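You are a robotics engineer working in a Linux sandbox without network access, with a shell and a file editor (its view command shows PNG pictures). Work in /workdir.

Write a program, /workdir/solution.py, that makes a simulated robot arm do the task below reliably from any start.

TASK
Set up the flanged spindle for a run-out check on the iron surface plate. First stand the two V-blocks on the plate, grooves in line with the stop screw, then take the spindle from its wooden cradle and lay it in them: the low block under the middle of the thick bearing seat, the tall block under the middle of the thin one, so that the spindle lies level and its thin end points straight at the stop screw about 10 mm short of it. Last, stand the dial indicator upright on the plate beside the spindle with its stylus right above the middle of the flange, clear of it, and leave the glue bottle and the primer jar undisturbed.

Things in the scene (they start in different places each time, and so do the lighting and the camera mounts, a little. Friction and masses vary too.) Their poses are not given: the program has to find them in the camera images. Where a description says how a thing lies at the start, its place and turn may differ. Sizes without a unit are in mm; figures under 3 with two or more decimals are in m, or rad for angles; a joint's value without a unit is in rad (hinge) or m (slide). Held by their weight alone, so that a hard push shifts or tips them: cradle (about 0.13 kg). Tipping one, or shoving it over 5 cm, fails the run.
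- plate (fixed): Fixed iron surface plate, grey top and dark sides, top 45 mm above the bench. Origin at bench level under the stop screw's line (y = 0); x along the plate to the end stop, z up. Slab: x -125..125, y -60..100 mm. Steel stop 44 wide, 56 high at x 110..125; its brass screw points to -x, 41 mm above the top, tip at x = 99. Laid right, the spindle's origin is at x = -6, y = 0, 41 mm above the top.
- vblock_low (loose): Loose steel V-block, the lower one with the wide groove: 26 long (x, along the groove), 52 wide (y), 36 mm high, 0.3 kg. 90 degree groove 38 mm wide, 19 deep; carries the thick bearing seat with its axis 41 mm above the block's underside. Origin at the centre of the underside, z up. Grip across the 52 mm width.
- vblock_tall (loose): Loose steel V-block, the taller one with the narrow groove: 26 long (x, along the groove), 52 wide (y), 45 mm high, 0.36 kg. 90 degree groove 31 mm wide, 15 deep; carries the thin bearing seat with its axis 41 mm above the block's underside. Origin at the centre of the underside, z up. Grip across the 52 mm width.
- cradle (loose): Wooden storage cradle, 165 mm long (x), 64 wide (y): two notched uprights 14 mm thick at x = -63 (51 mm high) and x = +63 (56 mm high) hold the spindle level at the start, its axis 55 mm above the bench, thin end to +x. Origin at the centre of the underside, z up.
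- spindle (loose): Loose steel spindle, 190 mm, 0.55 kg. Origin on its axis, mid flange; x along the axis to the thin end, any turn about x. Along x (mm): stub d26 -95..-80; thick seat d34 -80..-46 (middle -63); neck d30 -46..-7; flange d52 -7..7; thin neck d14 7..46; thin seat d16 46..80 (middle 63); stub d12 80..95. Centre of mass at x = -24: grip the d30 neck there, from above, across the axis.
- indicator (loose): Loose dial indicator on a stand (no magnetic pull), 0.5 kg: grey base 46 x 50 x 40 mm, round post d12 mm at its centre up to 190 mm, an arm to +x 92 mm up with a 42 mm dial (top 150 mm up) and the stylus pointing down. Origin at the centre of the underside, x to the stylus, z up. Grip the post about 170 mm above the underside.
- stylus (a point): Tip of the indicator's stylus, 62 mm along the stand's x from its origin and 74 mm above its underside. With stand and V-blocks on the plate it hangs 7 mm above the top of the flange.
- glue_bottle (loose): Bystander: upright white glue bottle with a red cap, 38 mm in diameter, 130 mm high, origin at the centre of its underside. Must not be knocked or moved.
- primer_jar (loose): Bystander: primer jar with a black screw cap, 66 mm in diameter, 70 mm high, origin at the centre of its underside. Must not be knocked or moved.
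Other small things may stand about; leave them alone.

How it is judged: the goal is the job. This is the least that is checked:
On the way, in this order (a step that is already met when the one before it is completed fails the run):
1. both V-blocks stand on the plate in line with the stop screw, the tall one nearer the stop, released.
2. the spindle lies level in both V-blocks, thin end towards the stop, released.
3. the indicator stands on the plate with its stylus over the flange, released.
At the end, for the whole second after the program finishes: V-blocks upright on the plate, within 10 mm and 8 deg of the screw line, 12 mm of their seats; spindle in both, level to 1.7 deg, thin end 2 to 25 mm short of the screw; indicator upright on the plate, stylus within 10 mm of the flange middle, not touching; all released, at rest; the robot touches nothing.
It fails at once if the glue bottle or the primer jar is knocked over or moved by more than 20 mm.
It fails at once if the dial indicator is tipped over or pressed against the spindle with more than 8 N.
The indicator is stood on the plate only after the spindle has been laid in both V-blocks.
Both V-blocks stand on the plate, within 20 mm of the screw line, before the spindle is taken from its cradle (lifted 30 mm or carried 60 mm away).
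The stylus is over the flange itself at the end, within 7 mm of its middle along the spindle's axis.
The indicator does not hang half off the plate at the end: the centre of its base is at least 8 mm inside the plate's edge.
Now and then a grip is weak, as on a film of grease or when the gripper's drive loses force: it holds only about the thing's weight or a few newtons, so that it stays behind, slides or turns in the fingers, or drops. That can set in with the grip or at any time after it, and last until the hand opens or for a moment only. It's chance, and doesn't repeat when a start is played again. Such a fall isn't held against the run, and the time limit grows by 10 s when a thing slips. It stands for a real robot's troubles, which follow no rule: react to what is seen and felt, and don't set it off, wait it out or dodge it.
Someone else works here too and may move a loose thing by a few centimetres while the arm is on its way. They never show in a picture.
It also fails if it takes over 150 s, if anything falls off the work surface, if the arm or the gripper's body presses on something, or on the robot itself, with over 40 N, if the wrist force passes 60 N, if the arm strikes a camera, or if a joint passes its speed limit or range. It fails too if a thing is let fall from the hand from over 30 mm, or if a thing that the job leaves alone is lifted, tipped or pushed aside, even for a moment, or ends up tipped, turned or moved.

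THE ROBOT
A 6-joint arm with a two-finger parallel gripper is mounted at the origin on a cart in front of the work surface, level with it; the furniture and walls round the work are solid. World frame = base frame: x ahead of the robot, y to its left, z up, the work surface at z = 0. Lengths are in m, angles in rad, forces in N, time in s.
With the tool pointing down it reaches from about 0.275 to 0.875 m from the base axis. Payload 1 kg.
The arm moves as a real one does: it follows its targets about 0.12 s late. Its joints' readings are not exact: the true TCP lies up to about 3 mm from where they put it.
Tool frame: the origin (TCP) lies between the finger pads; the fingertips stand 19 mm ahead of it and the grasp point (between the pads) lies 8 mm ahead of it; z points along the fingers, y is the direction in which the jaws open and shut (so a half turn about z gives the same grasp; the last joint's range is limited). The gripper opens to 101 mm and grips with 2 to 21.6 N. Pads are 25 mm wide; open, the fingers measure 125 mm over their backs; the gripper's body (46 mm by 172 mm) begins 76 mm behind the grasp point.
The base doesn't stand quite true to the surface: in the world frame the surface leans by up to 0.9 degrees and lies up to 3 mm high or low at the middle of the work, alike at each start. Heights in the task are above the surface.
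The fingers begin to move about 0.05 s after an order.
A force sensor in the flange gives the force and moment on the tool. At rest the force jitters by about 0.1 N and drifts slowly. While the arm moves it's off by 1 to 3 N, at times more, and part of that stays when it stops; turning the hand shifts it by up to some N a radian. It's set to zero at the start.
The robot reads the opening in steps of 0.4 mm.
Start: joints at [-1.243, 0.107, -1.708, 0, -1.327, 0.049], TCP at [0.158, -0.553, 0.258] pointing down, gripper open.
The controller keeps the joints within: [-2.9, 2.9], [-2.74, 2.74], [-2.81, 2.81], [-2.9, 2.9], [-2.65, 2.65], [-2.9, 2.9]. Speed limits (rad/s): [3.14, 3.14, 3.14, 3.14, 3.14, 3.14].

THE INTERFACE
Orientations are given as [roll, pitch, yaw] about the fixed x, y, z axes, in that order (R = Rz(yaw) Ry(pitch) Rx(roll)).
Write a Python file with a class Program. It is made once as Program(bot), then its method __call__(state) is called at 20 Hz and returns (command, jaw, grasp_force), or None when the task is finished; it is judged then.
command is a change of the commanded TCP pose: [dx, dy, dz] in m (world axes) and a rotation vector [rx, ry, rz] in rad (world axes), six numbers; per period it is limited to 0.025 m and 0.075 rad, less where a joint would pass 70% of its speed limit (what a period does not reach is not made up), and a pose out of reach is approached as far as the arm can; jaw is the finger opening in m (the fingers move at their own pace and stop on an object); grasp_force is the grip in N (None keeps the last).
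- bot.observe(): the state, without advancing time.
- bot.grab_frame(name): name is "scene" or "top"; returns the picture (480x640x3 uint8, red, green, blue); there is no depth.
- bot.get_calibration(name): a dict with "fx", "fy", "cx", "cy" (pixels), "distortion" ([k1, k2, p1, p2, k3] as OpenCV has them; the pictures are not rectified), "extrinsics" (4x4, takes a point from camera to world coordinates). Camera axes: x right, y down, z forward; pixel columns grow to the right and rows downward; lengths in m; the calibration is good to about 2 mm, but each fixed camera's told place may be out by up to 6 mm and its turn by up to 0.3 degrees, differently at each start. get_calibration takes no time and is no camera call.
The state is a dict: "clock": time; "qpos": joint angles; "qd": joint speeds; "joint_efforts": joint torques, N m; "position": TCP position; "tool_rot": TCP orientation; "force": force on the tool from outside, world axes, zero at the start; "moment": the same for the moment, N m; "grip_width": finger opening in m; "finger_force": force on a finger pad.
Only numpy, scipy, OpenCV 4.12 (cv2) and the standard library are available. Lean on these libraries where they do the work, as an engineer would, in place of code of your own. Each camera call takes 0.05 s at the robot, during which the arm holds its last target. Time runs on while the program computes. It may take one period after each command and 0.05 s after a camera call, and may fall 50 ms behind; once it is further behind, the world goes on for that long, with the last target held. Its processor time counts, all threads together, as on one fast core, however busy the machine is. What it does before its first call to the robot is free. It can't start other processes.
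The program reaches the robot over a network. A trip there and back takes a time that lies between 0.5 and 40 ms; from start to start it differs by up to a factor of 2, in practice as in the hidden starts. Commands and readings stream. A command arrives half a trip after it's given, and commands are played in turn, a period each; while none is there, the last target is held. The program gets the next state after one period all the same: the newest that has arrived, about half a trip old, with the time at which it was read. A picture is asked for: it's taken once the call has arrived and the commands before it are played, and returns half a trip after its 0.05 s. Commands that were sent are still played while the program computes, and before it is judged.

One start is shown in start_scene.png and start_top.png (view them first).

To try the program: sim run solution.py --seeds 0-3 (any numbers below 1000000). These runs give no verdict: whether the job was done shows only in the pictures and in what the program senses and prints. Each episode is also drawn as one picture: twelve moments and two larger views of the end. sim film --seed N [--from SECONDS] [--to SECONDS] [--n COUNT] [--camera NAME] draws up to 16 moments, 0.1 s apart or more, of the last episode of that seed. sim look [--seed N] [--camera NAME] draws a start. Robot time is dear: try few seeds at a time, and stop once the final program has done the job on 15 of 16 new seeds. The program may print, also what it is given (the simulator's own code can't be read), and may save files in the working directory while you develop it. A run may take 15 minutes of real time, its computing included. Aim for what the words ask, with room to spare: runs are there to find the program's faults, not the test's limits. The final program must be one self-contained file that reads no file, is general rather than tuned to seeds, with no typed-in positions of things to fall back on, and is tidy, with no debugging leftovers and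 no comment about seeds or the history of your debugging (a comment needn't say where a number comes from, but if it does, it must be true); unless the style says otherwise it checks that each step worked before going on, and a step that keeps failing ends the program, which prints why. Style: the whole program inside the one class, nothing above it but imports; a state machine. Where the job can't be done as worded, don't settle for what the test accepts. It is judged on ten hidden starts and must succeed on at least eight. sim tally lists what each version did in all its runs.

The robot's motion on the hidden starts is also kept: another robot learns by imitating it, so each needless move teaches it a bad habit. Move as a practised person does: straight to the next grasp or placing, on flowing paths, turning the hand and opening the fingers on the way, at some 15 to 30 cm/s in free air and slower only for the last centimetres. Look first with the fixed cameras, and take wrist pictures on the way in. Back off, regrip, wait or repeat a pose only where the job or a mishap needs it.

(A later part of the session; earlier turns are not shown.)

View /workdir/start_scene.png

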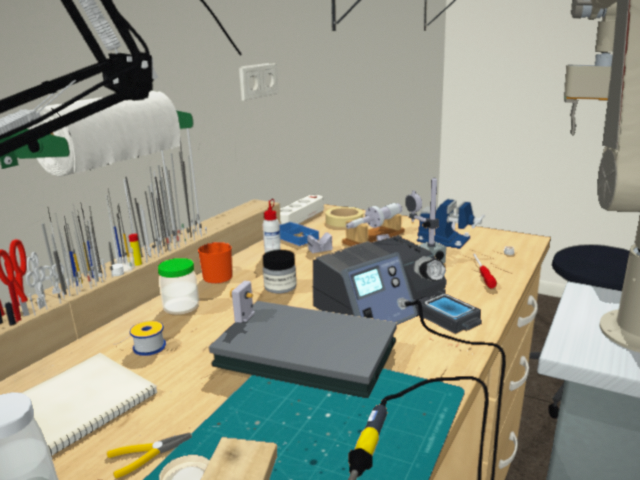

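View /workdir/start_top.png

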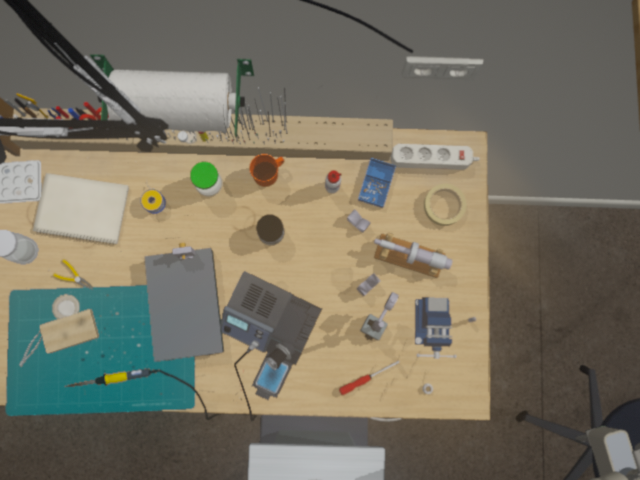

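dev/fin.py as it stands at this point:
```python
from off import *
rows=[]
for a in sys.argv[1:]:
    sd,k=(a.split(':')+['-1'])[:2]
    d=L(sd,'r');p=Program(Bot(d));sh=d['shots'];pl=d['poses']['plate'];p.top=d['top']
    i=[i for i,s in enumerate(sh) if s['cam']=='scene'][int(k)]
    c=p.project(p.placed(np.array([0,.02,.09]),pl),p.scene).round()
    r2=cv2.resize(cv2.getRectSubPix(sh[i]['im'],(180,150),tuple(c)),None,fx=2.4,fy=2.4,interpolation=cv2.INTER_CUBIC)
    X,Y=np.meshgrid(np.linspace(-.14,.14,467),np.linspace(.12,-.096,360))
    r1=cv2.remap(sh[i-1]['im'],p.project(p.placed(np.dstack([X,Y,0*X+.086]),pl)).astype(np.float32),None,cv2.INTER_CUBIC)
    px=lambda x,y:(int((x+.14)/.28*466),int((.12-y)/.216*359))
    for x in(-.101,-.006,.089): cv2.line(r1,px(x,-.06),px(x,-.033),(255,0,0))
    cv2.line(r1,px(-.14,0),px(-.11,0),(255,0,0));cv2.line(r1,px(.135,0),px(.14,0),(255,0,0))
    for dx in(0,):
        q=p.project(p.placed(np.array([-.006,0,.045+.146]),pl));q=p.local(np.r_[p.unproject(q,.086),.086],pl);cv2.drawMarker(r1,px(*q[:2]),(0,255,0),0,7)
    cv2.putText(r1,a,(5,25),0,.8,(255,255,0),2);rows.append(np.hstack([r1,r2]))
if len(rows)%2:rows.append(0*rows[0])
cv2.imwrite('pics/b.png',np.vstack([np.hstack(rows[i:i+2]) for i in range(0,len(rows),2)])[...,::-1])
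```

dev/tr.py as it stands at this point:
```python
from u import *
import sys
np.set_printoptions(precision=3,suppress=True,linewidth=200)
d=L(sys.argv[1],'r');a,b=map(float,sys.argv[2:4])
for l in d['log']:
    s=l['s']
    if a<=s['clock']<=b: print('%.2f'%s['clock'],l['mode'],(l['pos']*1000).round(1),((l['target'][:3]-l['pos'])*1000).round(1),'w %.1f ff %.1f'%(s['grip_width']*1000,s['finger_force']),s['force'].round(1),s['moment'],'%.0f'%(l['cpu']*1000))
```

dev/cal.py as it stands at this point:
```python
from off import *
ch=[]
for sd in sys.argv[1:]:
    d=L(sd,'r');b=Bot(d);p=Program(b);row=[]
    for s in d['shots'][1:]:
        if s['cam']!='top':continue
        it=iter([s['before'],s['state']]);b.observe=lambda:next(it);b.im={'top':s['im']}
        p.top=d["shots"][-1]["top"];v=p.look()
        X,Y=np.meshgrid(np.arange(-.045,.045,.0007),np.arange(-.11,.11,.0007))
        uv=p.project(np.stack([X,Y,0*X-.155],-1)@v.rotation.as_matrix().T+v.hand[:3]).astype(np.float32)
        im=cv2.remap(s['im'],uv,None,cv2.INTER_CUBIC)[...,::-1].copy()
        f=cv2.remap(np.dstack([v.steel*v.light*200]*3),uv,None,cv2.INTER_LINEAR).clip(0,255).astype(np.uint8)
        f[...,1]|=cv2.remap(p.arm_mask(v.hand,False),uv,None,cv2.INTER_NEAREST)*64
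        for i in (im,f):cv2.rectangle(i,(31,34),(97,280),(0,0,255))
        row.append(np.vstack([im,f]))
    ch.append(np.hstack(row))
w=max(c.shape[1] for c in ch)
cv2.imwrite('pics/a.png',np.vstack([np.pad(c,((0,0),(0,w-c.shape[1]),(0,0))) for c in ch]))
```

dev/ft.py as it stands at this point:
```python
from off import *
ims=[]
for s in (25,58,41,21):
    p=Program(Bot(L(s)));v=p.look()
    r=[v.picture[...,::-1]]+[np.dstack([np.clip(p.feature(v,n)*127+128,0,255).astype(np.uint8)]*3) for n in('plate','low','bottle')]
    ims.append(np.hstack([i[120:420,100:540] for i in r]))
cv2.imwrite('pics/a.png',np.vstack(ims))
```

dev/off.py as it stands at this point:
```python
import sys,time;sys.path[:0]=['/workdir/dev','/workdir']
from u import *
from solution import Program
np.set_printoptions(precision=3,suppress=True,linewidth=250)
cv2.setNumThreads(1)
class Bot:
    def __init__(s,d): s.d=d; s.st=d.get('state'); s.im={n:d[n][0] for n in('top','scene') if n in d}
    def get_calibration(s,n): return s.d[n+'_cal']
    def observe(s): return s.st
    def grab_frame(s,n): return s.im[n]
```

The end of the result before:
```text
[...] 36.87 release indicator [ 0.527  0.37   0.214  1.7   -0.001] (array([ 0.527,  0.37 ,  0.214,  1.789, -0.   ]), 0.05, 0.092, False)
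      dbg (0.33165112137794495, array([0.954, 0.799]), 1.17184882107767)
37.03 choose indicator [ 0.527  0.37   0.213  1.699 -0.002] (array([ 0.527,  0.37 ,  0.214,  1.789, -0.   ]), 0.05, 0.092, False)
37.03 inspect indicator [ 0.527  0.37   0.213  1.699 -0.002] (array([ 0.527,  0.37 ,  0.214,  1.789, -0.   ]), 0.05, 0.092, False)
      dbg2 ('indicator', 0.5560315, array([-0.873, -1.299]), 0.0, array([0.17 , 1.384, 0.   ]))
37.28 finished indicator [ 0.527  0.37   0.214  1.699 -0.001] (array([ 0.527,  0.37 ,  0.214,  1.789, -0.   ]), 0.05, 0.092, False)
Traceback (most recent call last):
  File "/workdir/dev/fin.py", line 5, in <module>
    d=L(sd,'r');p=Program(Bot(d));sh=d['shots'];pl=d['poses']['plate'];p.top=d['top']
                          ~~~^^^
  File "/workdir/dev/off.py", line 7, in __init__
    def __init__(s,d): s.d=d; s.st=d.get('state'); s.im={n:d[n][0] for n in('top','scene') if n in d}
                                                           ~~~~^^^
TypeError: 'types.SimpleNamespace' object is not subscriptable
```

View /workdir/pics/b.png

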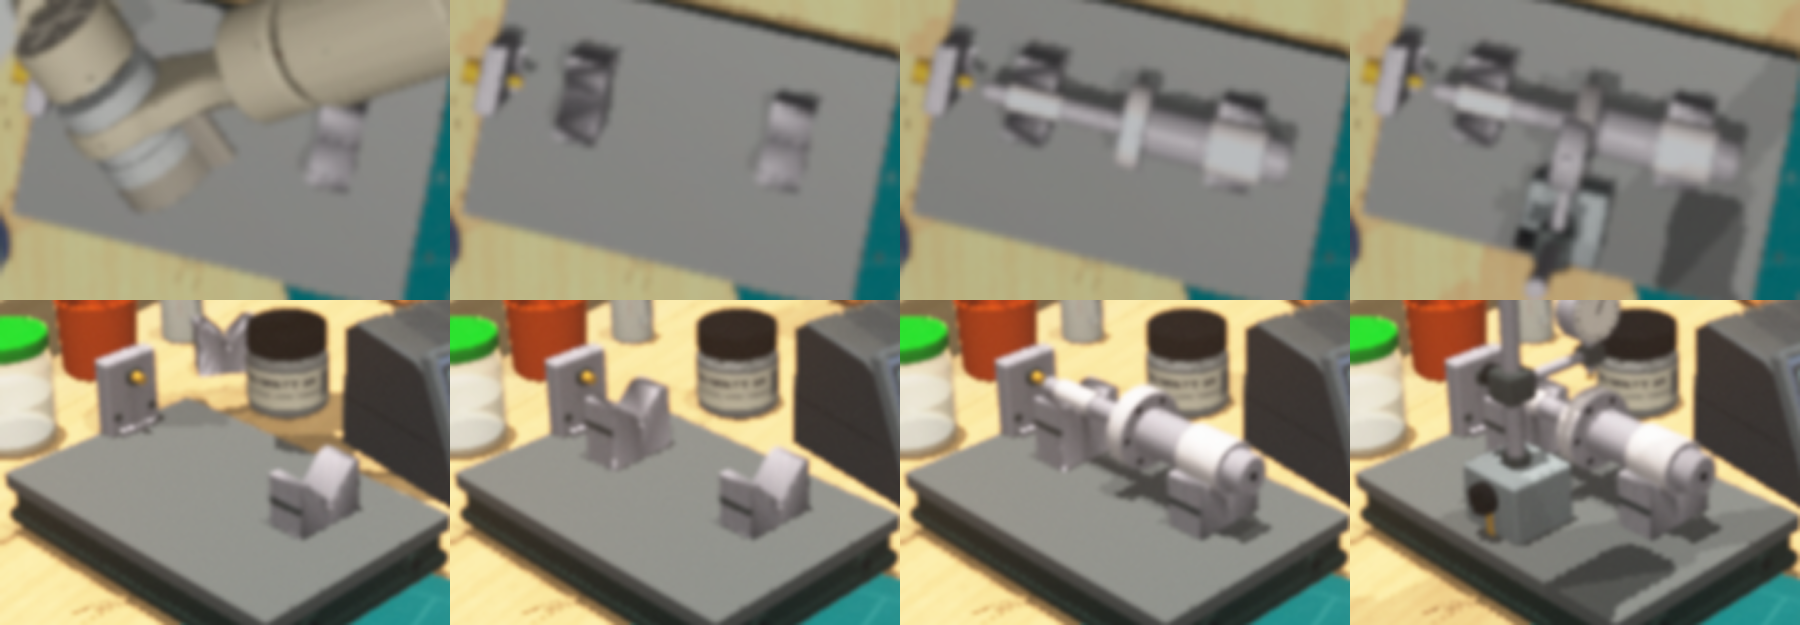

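```bash
cd /workdir; sed -i "s/for n in('top','scene') if n in d}/for n in('top','scene') if isinstance(d.get(n),list)}/" dev/off.py; python3 dev/fin.py 9:-3 9 2 3 7 10; python3 dev/tr.py 9 26.5 31.6 | awk 'NR<22||NR%6==0'; python3 - <<'E'
import sys;sys.path.insert(0,'dev')
from off import *
ims=[]
for sd in (9,2,3,7,8,10):
    d=L(sd,'r');p=Program(Bot(d));s=d['shots'][2];p.top=s['top'];q=s['poses']['indicator'];im0=d['shots'][0]['im']
    c=p.project(p.placed(np.array([.03,0,.08]),q)).round();im=cv2.resize(cv2.getRectSubPix(im0,(67,67),tuple(c)),None,fx=8,fy=8,interpolation=cv2.INTER_CUBIC)
    for pc in p.shapes['indicator']: cv2.polylines(im,[cv2.convexHull(((p.project(p.placed(pc,q))-c+33.5)*8).astype(np.int32))],True,(255,0,0))
    ims.append(im)
cv2.imwrite('pics/a.png',np.vstack([np.hstack(ims[:3]),np.hstack(ims[3:])])[...,::-1])
E
```

View /workdir/pics/b.png

View /workdir/pics/a.png

```text
26.52 close [ 494.2 -157.9  170.1] [-0.4 -0.9 -1.1] w 50.0 ff 0.0 [-1.8  2.6 -0.1] [-0.021 -0.03  -0.04 ] 0
26.57 close [ 494.  -158.   169.1] [-0.2 -0.8 -0.1] w 48.2 ff 0.0 [-1.7  2.7 -0.5] [-0.021 -0.007 -0.038] 63
26.74 close [ 494.5 -158.4  169.3] [-0.7 -0.4 -0.3] w 26.5 ff 0.0 [-2.2  2.6 -0.5] [-0.019 -0.02  -0.034] 0
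26.79 close [ 494.4 -158.4  169. ] [-0.6 -0.4 -0. ] w 19.1 ff 0.0 [-2.3  2.6 -0.4] [-0.021 -0.014 -0.041] 1
26.84 close [ 494.3 -158.4  168.9] [-0.5 -0.4  0.1] w 12.1 ff 0.2 [-2.1  3.   0.2] [ 0.023 -0.006 -0.036] 0
26.89 carry [ 494.2 -158.2  168.9] [-0.4 -0.4  1.5] w 11.4 ff 21.6 [-2.1  3.3 -0.2] [ 0.061  0.02  -0.033] 10
26.94 carry [ 494.2 -158.2  168.9] [-0.4  0.   3.2] w 11.4 ff 21.6 [-2.4  3.2  0.2] [ 0.089  0.012 -0.034] 0
26.99 carry [ 494.2 -158.3  168.9] [-0.4  0.5  5.5] w 11.4 ff 21.6 [-2.3  3.3  0.2] [ 0.077 -0.001 -0.039] 0
27.04 carry [ 494.1 -158.1  168.9] [-0.2  0.9  8.4] w 11.4 ff 21.6 [-1.8  3.4 -0.4] [ 0.043 -0.103 -0.042] 0
27.09 carry [ 493.6 -158.2  169. ] [ 0.3  1.8 12. ] w 11.4 ff 21.6 [-0.9  2.5 -2.2] [-0.063 -0.21  -0.041] 0
27.14 carry [ 492.3 -157.9  169.1] [ 1.7  2.8 16.5] w 11.4 ff 21.6 [-0.9  2.  -5.4] [-0.147 -0.241 -0.048] 0
27.19 carry [ 490.3 -156.8  169.5] [ 3.8  3.6 21.8] w 11.4 ff 21.6 [-1.5  2.3 -7. ] [-0.086 -0.127 -0.037] 1
27.24 carry [ 488.5 -155.4  171.7] [ 5.7  5.3 26.3] w 11.4 ff 21.6 [-2.7  3.3 -6.8] [ 0.039  0.136 -0.036] 0
27.29 carry [ 488.3 -154.4  176.1] [ 6.2  9.1 29.5] w 11.4 ff 21.6 [-2.9  2.8 -6.7] [ 0.019  0.252 -0.03 ] 0
27.34 carry [ 490.  -153.6  182.3] [ 5.  15.2 31.3] w 11.4 ff 21.6 [-2.9  2.1 -7.5] [-0.119  0.114 -0.033] 0
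27.39 carry [ 492.6 -152.1  190.2] [ 2.8 21.1 30.7] w 11.4 ff 21.6 [-1.7  1.  -6.1] [-0.254 -0.138 -0.039] 0
27.44 carry [ 494.8 -148.6  199.2] [ 1.  25.3 28.6] w 11.4 ff 21.6 [-1.   1.  -6.6] [-0.261 -0.28  -0.045] 0
27.49 carry [ 496.  -142.9  208.4] [ 0.3 27.4 26.2] w 11.4 ff 21.6 [-1.3  1.8 -4.3] [-0.166 -0.199 -0.045] 0
27.54 carry [ 496.2 -135.9  216.6] [ 0.6 28.  24.8] w 11.4 ff 21.6 [-2.2  1.6 -5.2] [-0.054 -0.043 -0.04 ] 0
27.59 carry [ 496.1 -128.3  223.5] [ 1.2 28.2 24.6] w 11.4 ff 21.6 [-1.9  2.1 -5.3] [-0.025  0.034 -0.04 ] 1
27.64 carry [ 496.1 -120.7  229.9] [ 1.5 28.3 25. ] w 11.4 ff 21.6 [-2.8  1.9 -5.9] [-0.037 -0.    -0.04 ] 0
27.79 carry [497.7 -97.3 250.4] [ 1.3 28.1 24.7] w 11.4 ff 21.6 [-3.3  2.1 -5.8] [-0.005 -0.065 -0.051] 0
28.09 carry [500.2 -50.8 290.4] [ 1.7 30.  18.2] w 11.4 ff 21.6 [-4.   1.7 -5.4] [-0.026 -0.05  -0.061] 0
28.39 carry [503.5   0.1 312.3] [ 1.5 32.5 -0.4] w 11.4 ff 21.6 [-3.2  2.4 -5.3] [-0.011 -0.081 -0.07 ] 0
28.69 carry [505.8  53.5 312.7] [ 2.3 32.6 -0.8] w 11.4 ff 21.6 [-4.3  0.7 -5.6] [ 0.01  -0.045 -0.074] 0
28.99 carry [508.9 107.  312.5] [ 2.3 32.7 -0.6] w 11.4 ff 21.6 [-4.3  0.1 -5.5] [ 0.006 -0.047 -0.082] 1
29.29 carry [512.  160.4 312.2] [ 2.3 32.8 -0.3] w 11.4 ff 21.6 [-5.1 -1.  -6. ] [ 0.021 -0.055 -0.086] 0
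29.59 carry [515.3 214.  311.8] [ 2.2 32.7  0.1] w 11.4 ff 21.6 [-4.  -1.8 -5.1] [ 0.007 -0.043 -0.082] 0
29.89 carry [518.4 267.5 311.2] [ 2.1 32.7  0.7] w 11.4 ff 21.6 [-4.  -1.2 -4.9] [ 0.018 -0.044 -0.085] 0
30.19 carry [521.6 321.  310.5] [ 2.1 32.5 -2. ] w 11.4 ff 21.6 [-2.9 -1.7 -4.6] [ 0.017 -0.036 -0.067] 0
30.49 carry [525.9 369.1 288.5] [ -1.4  -0.5 -38. ] w 11.4 ff 21.6 [-2.4  0.2 -4. ] [ 0.395 -0.117 -0.065] 0
30.79 carry [524.4 369.9 235.9] [  0.2  -1.2 -11.6] w 11.4 ff 21.6 [-2.9 -1.  -5. ] [ 0.134 -0.031 -0.056] 0
31.09 carry [524.2 369.2 219.2] [ 0.3 -0.5 -4.2] w 11.4 ff 21.6 [-3.4 -1.9 -5.2] [ 0.047  0.049 -0.068] 0
31.39 carry [525.2 369.5 214.1] [-0.7 -0.9 -5. ] w 11.4 ff 21.6 [-3.7 -1.8 -3.5] [ 0.003  0.018 -0.062] 1
```

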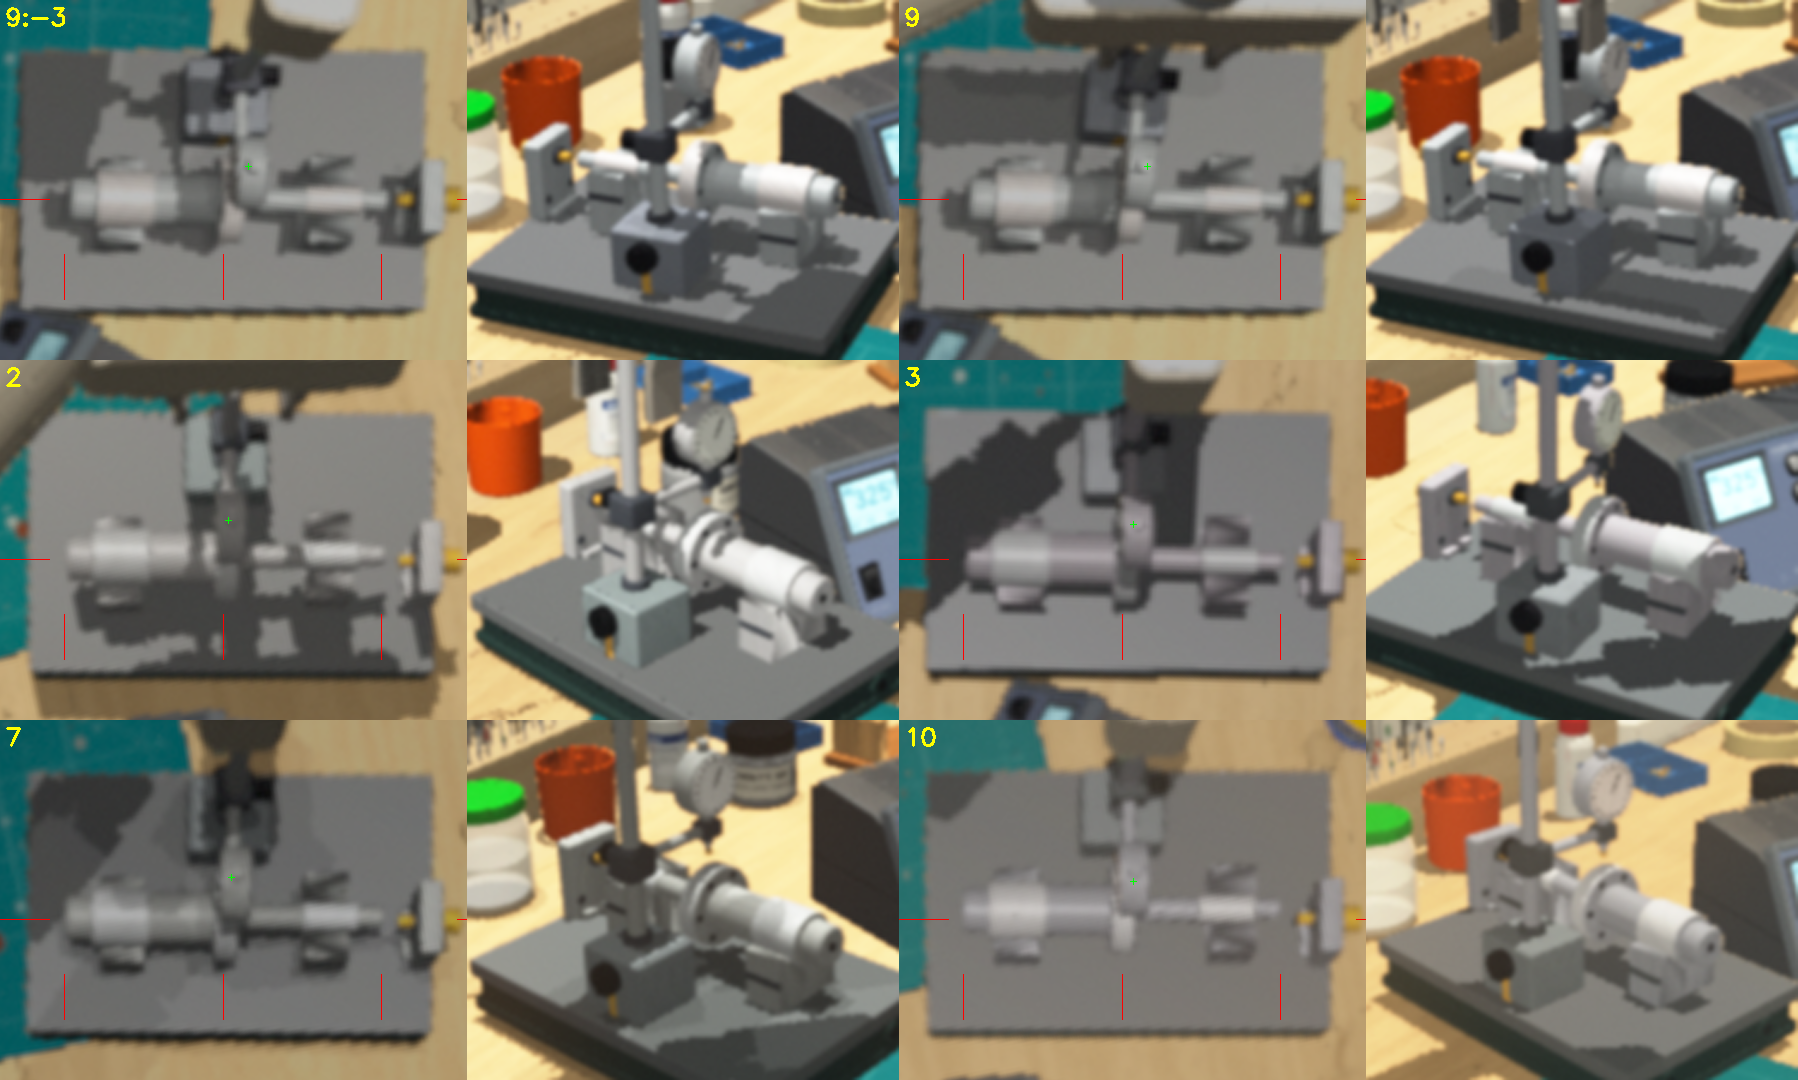

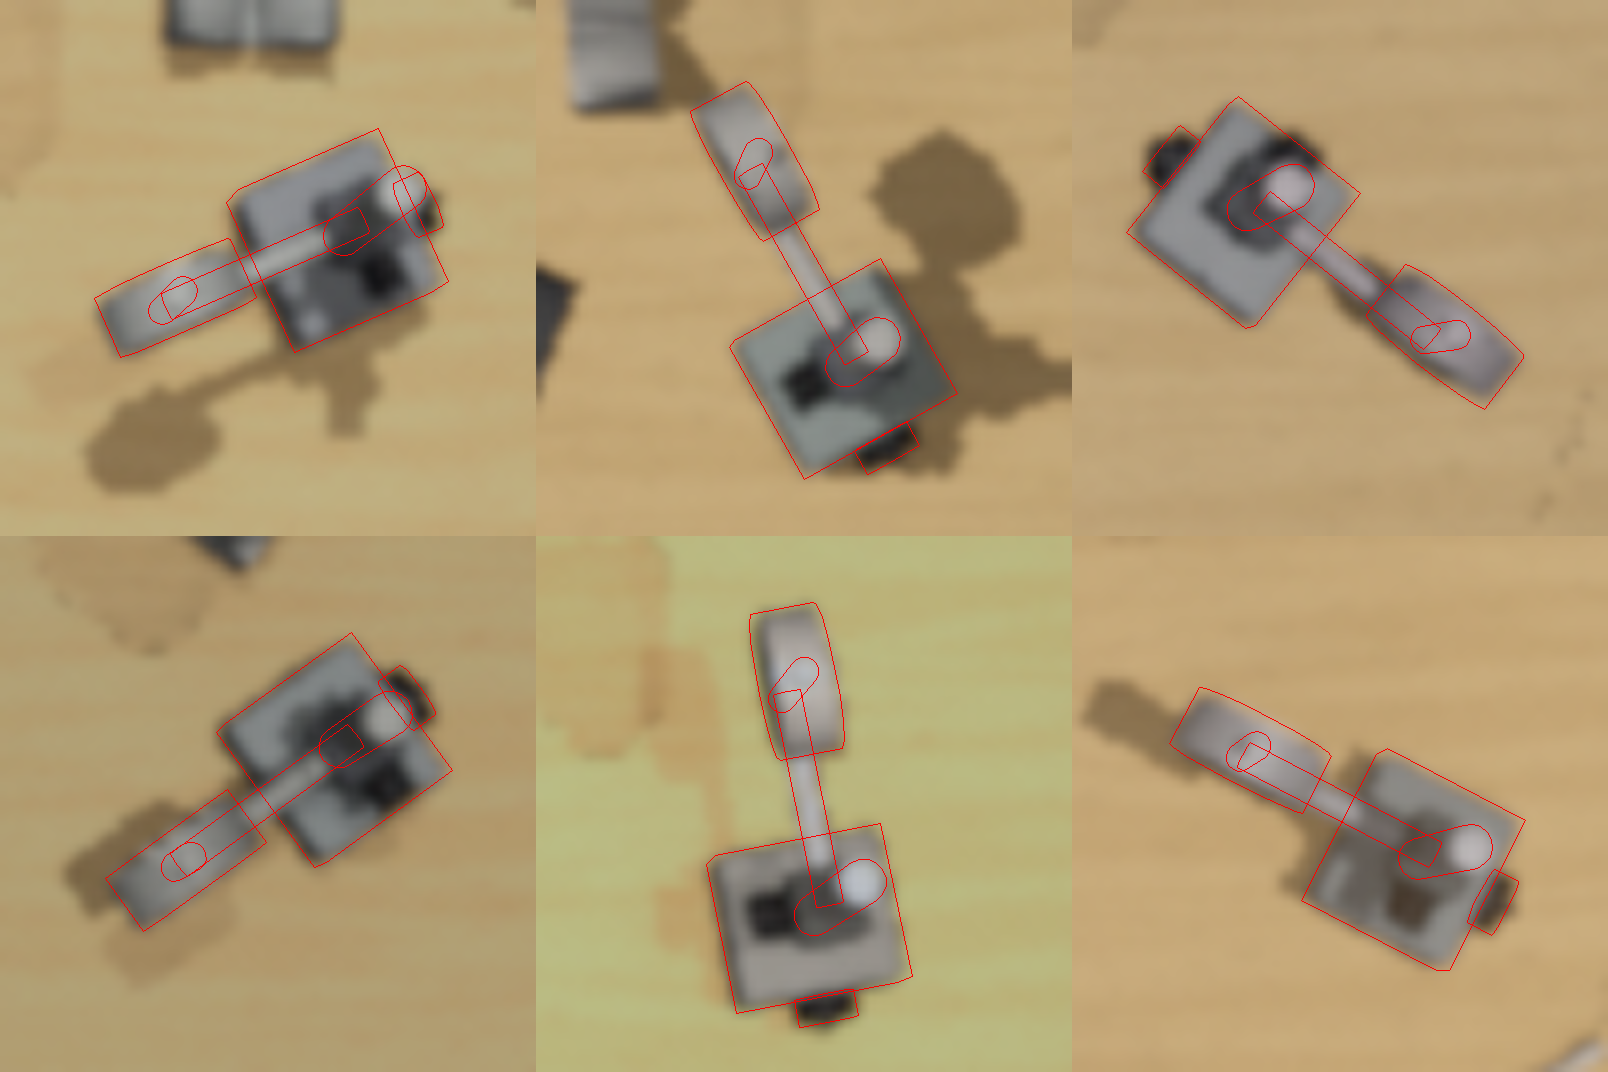

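```bash
cd /workdir; cat > dev/e2.py <<'E'
from off import *
from types import SimpleNamespace as NS
def load(sd):
    d=L(sd,'r');b=Bot(d);p=Program(b);sh=d['shots']
    def view(i):
        it=iter([sh[i]['before'],sh[i]['state']]);b.observe=lambda:next(it);b.im={'top':sh[i]['im'],'scene':sh[i+1]['im']};p.target=sh[i]['target'];return p.look(True)
    v=view(0);p.find_everything(v);p.first_view=v;p.tie_scene_to_plate(v)
    return d,p,sh,view
if __name__=='__main__':
  for sd in sys.argv[1:]:
    d,p,sh,view=load(sd)
    for i,s in enumerate(sh[:-2]):
        if s['mode']!='inspect' or s['cam']!='top':continue
        p.top=s['top'];p.poses=s['poses'];v=view(i);S=p.sights(v);pl=p.poses['plate'];ind=p.poses['indicator'];sp=p.poses['spindle']
        out='%s dead sp %s st %s'%(sd,(p.local(sp[:3],pl)[:2]*1e3+[6,0]).round(1),(p.local(p.placed(p.STYLUS,ind),pl)[:2]*1e3+[6,0]).round(1))
        for nm,SS in(('top',S[:1]),('scene',S[1:]),('both',S)):
            a,q=p.match_edges(SS,p.shapes['indicator'][3:],ind,.012,ind[3:4]);a2,q2=p.match_edges(SS,p.shapes['indicator'],ind,.012,ind[3]+.03*np.arange(-4,5))
            S2=[NS(camera=x.camera,edges=x.edges,hidden=x.hidden|p.silhouette(p.shapes['indicator'],ind,x.camera)) for x in SS]
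            c,r=p.match_edges(S2,p.shapes['spindle'],sp,.012,sp[3]+.012*np.arange(-2,3))
            f=lambda q:(p.local(p.placed(p.STYLUS,q),pl)[:2]*1e3+[6,0]).round(1)
            out+='\n     %-5s dial %.2f %s  whole %.2f %s  spindle %.2f %s'%(nm,a,f(q),a2,f(q2),c,(p.local(r[:3],pl)[:2]*1e3+[6,0]).round(1))
        print(out)
E
python3 dev/e2.py 2 3 7 8 9 10
```

```text
2 dead sp [1.3 1.5] st [2.5 2.6]
     top   dial 0.48 [2.8 1.2]  whole 0.64 [2.3 1.5]  spindle 0.75 [1.9 2.4]
     scene dial 0.50 [0.8 3.6]  whole 0.53 [2.  1.7]  spindle 0.74 [ 3.5 -1.6]
     both  dial 0.45 [2.6 1.9]  whole 0.56 [2.2 2.2]  spindle 0.59 [2.  1.7]
3 dead sp [1.3 0.3] st [2.5 1.1]
     top   dial 0.49 [ 0.8 -9.4]  whole 0.79 [0.4 1.2]  spindle 0.89 [1.4 1.7]
     scene dial 0.62 [ 2.5 -1. ]  whole 0.76 [ 2.5 -0.3]  spindle 0.98 [ 2.  -1.2]
     both  dial 0.50 [1.8 0.4]  whole 0.74 [1.1 1.2]  spindle 0.84 [ 1.3 -0.4]
7 dead sp [1.  0.8] st [2.1 2. ]
     top   dial 0.59 [ 3.5 10.8]  whole 0.68 [2.4 3.5]  spindle 0.86 [0.7 2.9]
     scene dial 0.48 [4.5 9.5]  whole 0.61 [4.9 2.4]  spindle 0.68 [1.  0.8]
     both  dial 0.53 [ 3.6 10.1]  whole 0.61 [1.8 2.7]  spindle 0.72 [0.8 2.2]
8 dead sp [ 1.6 -0.3] st [2.9 0.6]
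     top   dial 0.73 [1.6 1.5]  whole 0.79 [1.2 1.3]  spindle 0.97 [2.6 1.7]
     scene dial 0.56 [ 2.6 -1.5]  whole 0.68 [2.4 2.1]  spindle 0.72 [ 2.3 -0.4]
     both  dial 0.62 [1.6 1.5]  whole 0.73 [1.2 1.3]  spindle 0.80 [2.5 1. ]
9 dead sp [1.6 0.2] st [3.1 1.1]
     top   dial 0.44 [4.  3.2]  whole 0.71 [7.4 2. ]  spindle 0.80 [5.4 1.9]
     scene dial 0.57 [ 5.5 -2. ]  whole 0.61 [ 6.  -1.8]  spindle 0.64 [ 4.8 -3. ]
     both  dial 0.45 [ 5.5 -2. ]  whole 0.52 [8.6 1.4]  spindle 0.66 [ 4.3 -0.8]
9 dead sp [1.7 0.4] st [3.2 0.9]
     top   dial 0.83 [1.8 1.1]  whole 0.83 [1.9 1.3]  spindle 0.81 [4.8 2.1]
     scene dial 0.52 [  4.5 -10.7]  whole 0.45 [ 1.  -3.5]  spindle 0.64 [ 3.6 -1.3]
     both  dial 0.53 [ 1.8 -4.6]  whole 0.56 [1.9 1.8]  spindle 0.67 [ 4.4 -0.7]
10 dead sp [1.5 3.6] st [2.4 5. ]
     top   dial 0.53 [0.1 6. ]  whole 0.79 [-0.2  6.8]  spindle 0.84 [-0.8  8.2]
     scene dial 0.55 [0.8 6.1]  whole 0.76 [1.6 5.6]  spindle 0.63 [-1.   5.3]
     both  dial 0.53 [-0.1  6.7]  whole 0.71 [0.4 5.7]  spindle 0.68 [-0.3  5.4]
```

```bash
cd /workdir; cat > dev/l2.py <<'E'
from e2 import *
for sd in sys.argv[1:]:
    d=L(sd,'r');print(sd);c=[l for l in d['lines'] if l.startswith('      dbg (')]
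    for s,l in zip([s for s in d['shots'][2:] if s['cam']=='top' and s['mode']!='inspect'],c):
        pl=s['poses']['plate'];print('  ',s['mode'],s['part'],(pl[:2]*1e3).round(1),l[10:16],l[l.index('['):l.index(']')+1])
E
python3 dev/l2.py 10 9 8; cat > dev/cal.py <<'E'
from e2 import *
ch=[]
for sd in sys.argv[1:]:
    d,p,sh,view=load(sd);row=[];p.top=d['top']
    for i,s in enumerate(sh[:-2]):
        if s['cam']!='top' or i==0:continue
        v=view(i)
        X,Y=np.meshgrid(np.arange(-.045,.045,.0007),np.arange(-.11,.11,.0007))
        uv=p.project(np.stack([X,Y,0*X+.155],-1)@v.rotation.as_matrix().T+v.hand[:3]).astype(np.float32)
        im=cv2.remap(s['im'],uv,None,cv2.INTER_CUBIC)[...,::-1].copy()
        f=cv2.remap(np.dstack([v.steel**2*v.light*200]*3),uv,None,cv2.INTER_LINEAR).clip(0,255).astype(np.uint8)
        f[...,1]|=cv2.remap(p.arm_mask(v.hand,False),uv,None,cv2.INTER_NEAREST)*64
        for k in (im,f):cv2.rectangle(k,(35,39),(93,275),(0,0,255))
        row.append(np.vstack([im,f]))
    ch.append(np.hstack(row[:14]))
w=max(c.shape[1] for c in ch)
cv2.imwrite('pics/a.png',np.vstack([np.pad(c,((0,0),(0,w-c.shape[1]),(0,0))) for c in ch]))
E
python3 dev/cal.py 10 9
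```

View /workdir/pics/a.png

```text
10
   approach tall [541.8 306.6] (0.487 [-0.443,  3.04 ]
   close tall [542.2 303.7] (0.480 [-0.854, -0.554]
   release tall [543.  304.3] (0.308 [0.251, 0.596]
   approach low [542.9 304. ] (0.361 [ 1.782, -0.736]
   close low [542.8 304. ] (0.437 [ 0.862, -0.568]
   release low [542.7 304.2] (0.304 [0.494, 1.054]
   approach spindle [542.5 303.8] (0.499 [1.687, 1.721]
   close spindle [542.5 303.8] (0.436 [1.787, 1.409]
   release spindle [542.4 303.8] (0.270 [-0.142,  0.503]
   approach indicator [542.4 303.7] (0.511 [-0.369, -0.165]
   close indicator [542.4 303.7] (0.471 [-1.188,  0.042]
   release indicator [542.4 303.6] (0.364 [0.218, 0.057]
9
   approach tall [544.4 311.3] (0.356 [6.648, 4.454]
   close tall [538.3 306.9] (0.335 [1.147, 0.32 ]
   release tall [537.3 306.6] (0.305 [-0.8  , -1.002]
   approach low [537.7 307.2] (0.466 [ 0.204, -0.814]
   close low [537.7 307.2] (0.393 [ 0.086, -0.499]
   release low [537.7 307.3] (0.338 [ 0.488, -0.587]
   approach spindle [537.6 307.5] (0.346 [1.012, 0.127]
   close spindle [537.6 307.5] (0.331 [-0.382,  0.682]
   release spindle [537.6 307.5] (0.337 [ 0.213, -0.637]
   approach indicator [537.5 307.6] (0.344 [ 0.409, -0.337]
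   close indicator [537.5 307.6] (0.329 [ 0.129, -0.381]
   release indicator [537.6 307.6] (0.376 [0.706, 0.333]
   close indicator [537.5 307.5] (0.331 [0.55 , 0.655]
   release indicator [537.5 307.5] (0.331 [0.954, 0.799]
8
   approach tall [497.8 353.4] (0.407 [-2.174, -2.83 ]
   close tall [499.8 356.2] (0.422 [0.834, 1.176]
   recover tall [499. 355.] (0.372 [0.666, 1.01 ]
   approach tall [498.9 354.3] (0.387 [1.387, 1.337]
   close tall [498.8 354.2] (0.424 [-0.255, -0.194]
   recover tall [498.9 354.3] (0.381 [0.261, 0.487]
   approach tall [498.9 354.1] (0.385 [1.307, 1.29 ]
   close tall [498.9 354. ] (0.435 [-0.266, -0.262]
   release tall [498.9 354.1] (0.332 [-0.376, -0.106]
   approach low [499.1 354.1] (0.440 [-0.562,  0.968]
   close low [499.2 354.1] (0.443 [-0.301,  0.242]
   release low [499.2 354.1] (0.306 [-0.213, -0.587]
   approach spindle [499.3 354.3] (0.382 [0.371, 2.694]
   close spindle [499.3 354.3] (0.300 [-0.304, -0.452]
   release spindle [499.3 354.3] (0.317 [-0.136, -0.467]
   approach indicator [499.3 354.4] (0.415 [-0.029,  0.959]
   close indicator [499.3 354.4] (0.339 [-0.27, -0.21]
   release indicator [499.3 354.4] (0.295 [-0.43 ,  0.823]
```

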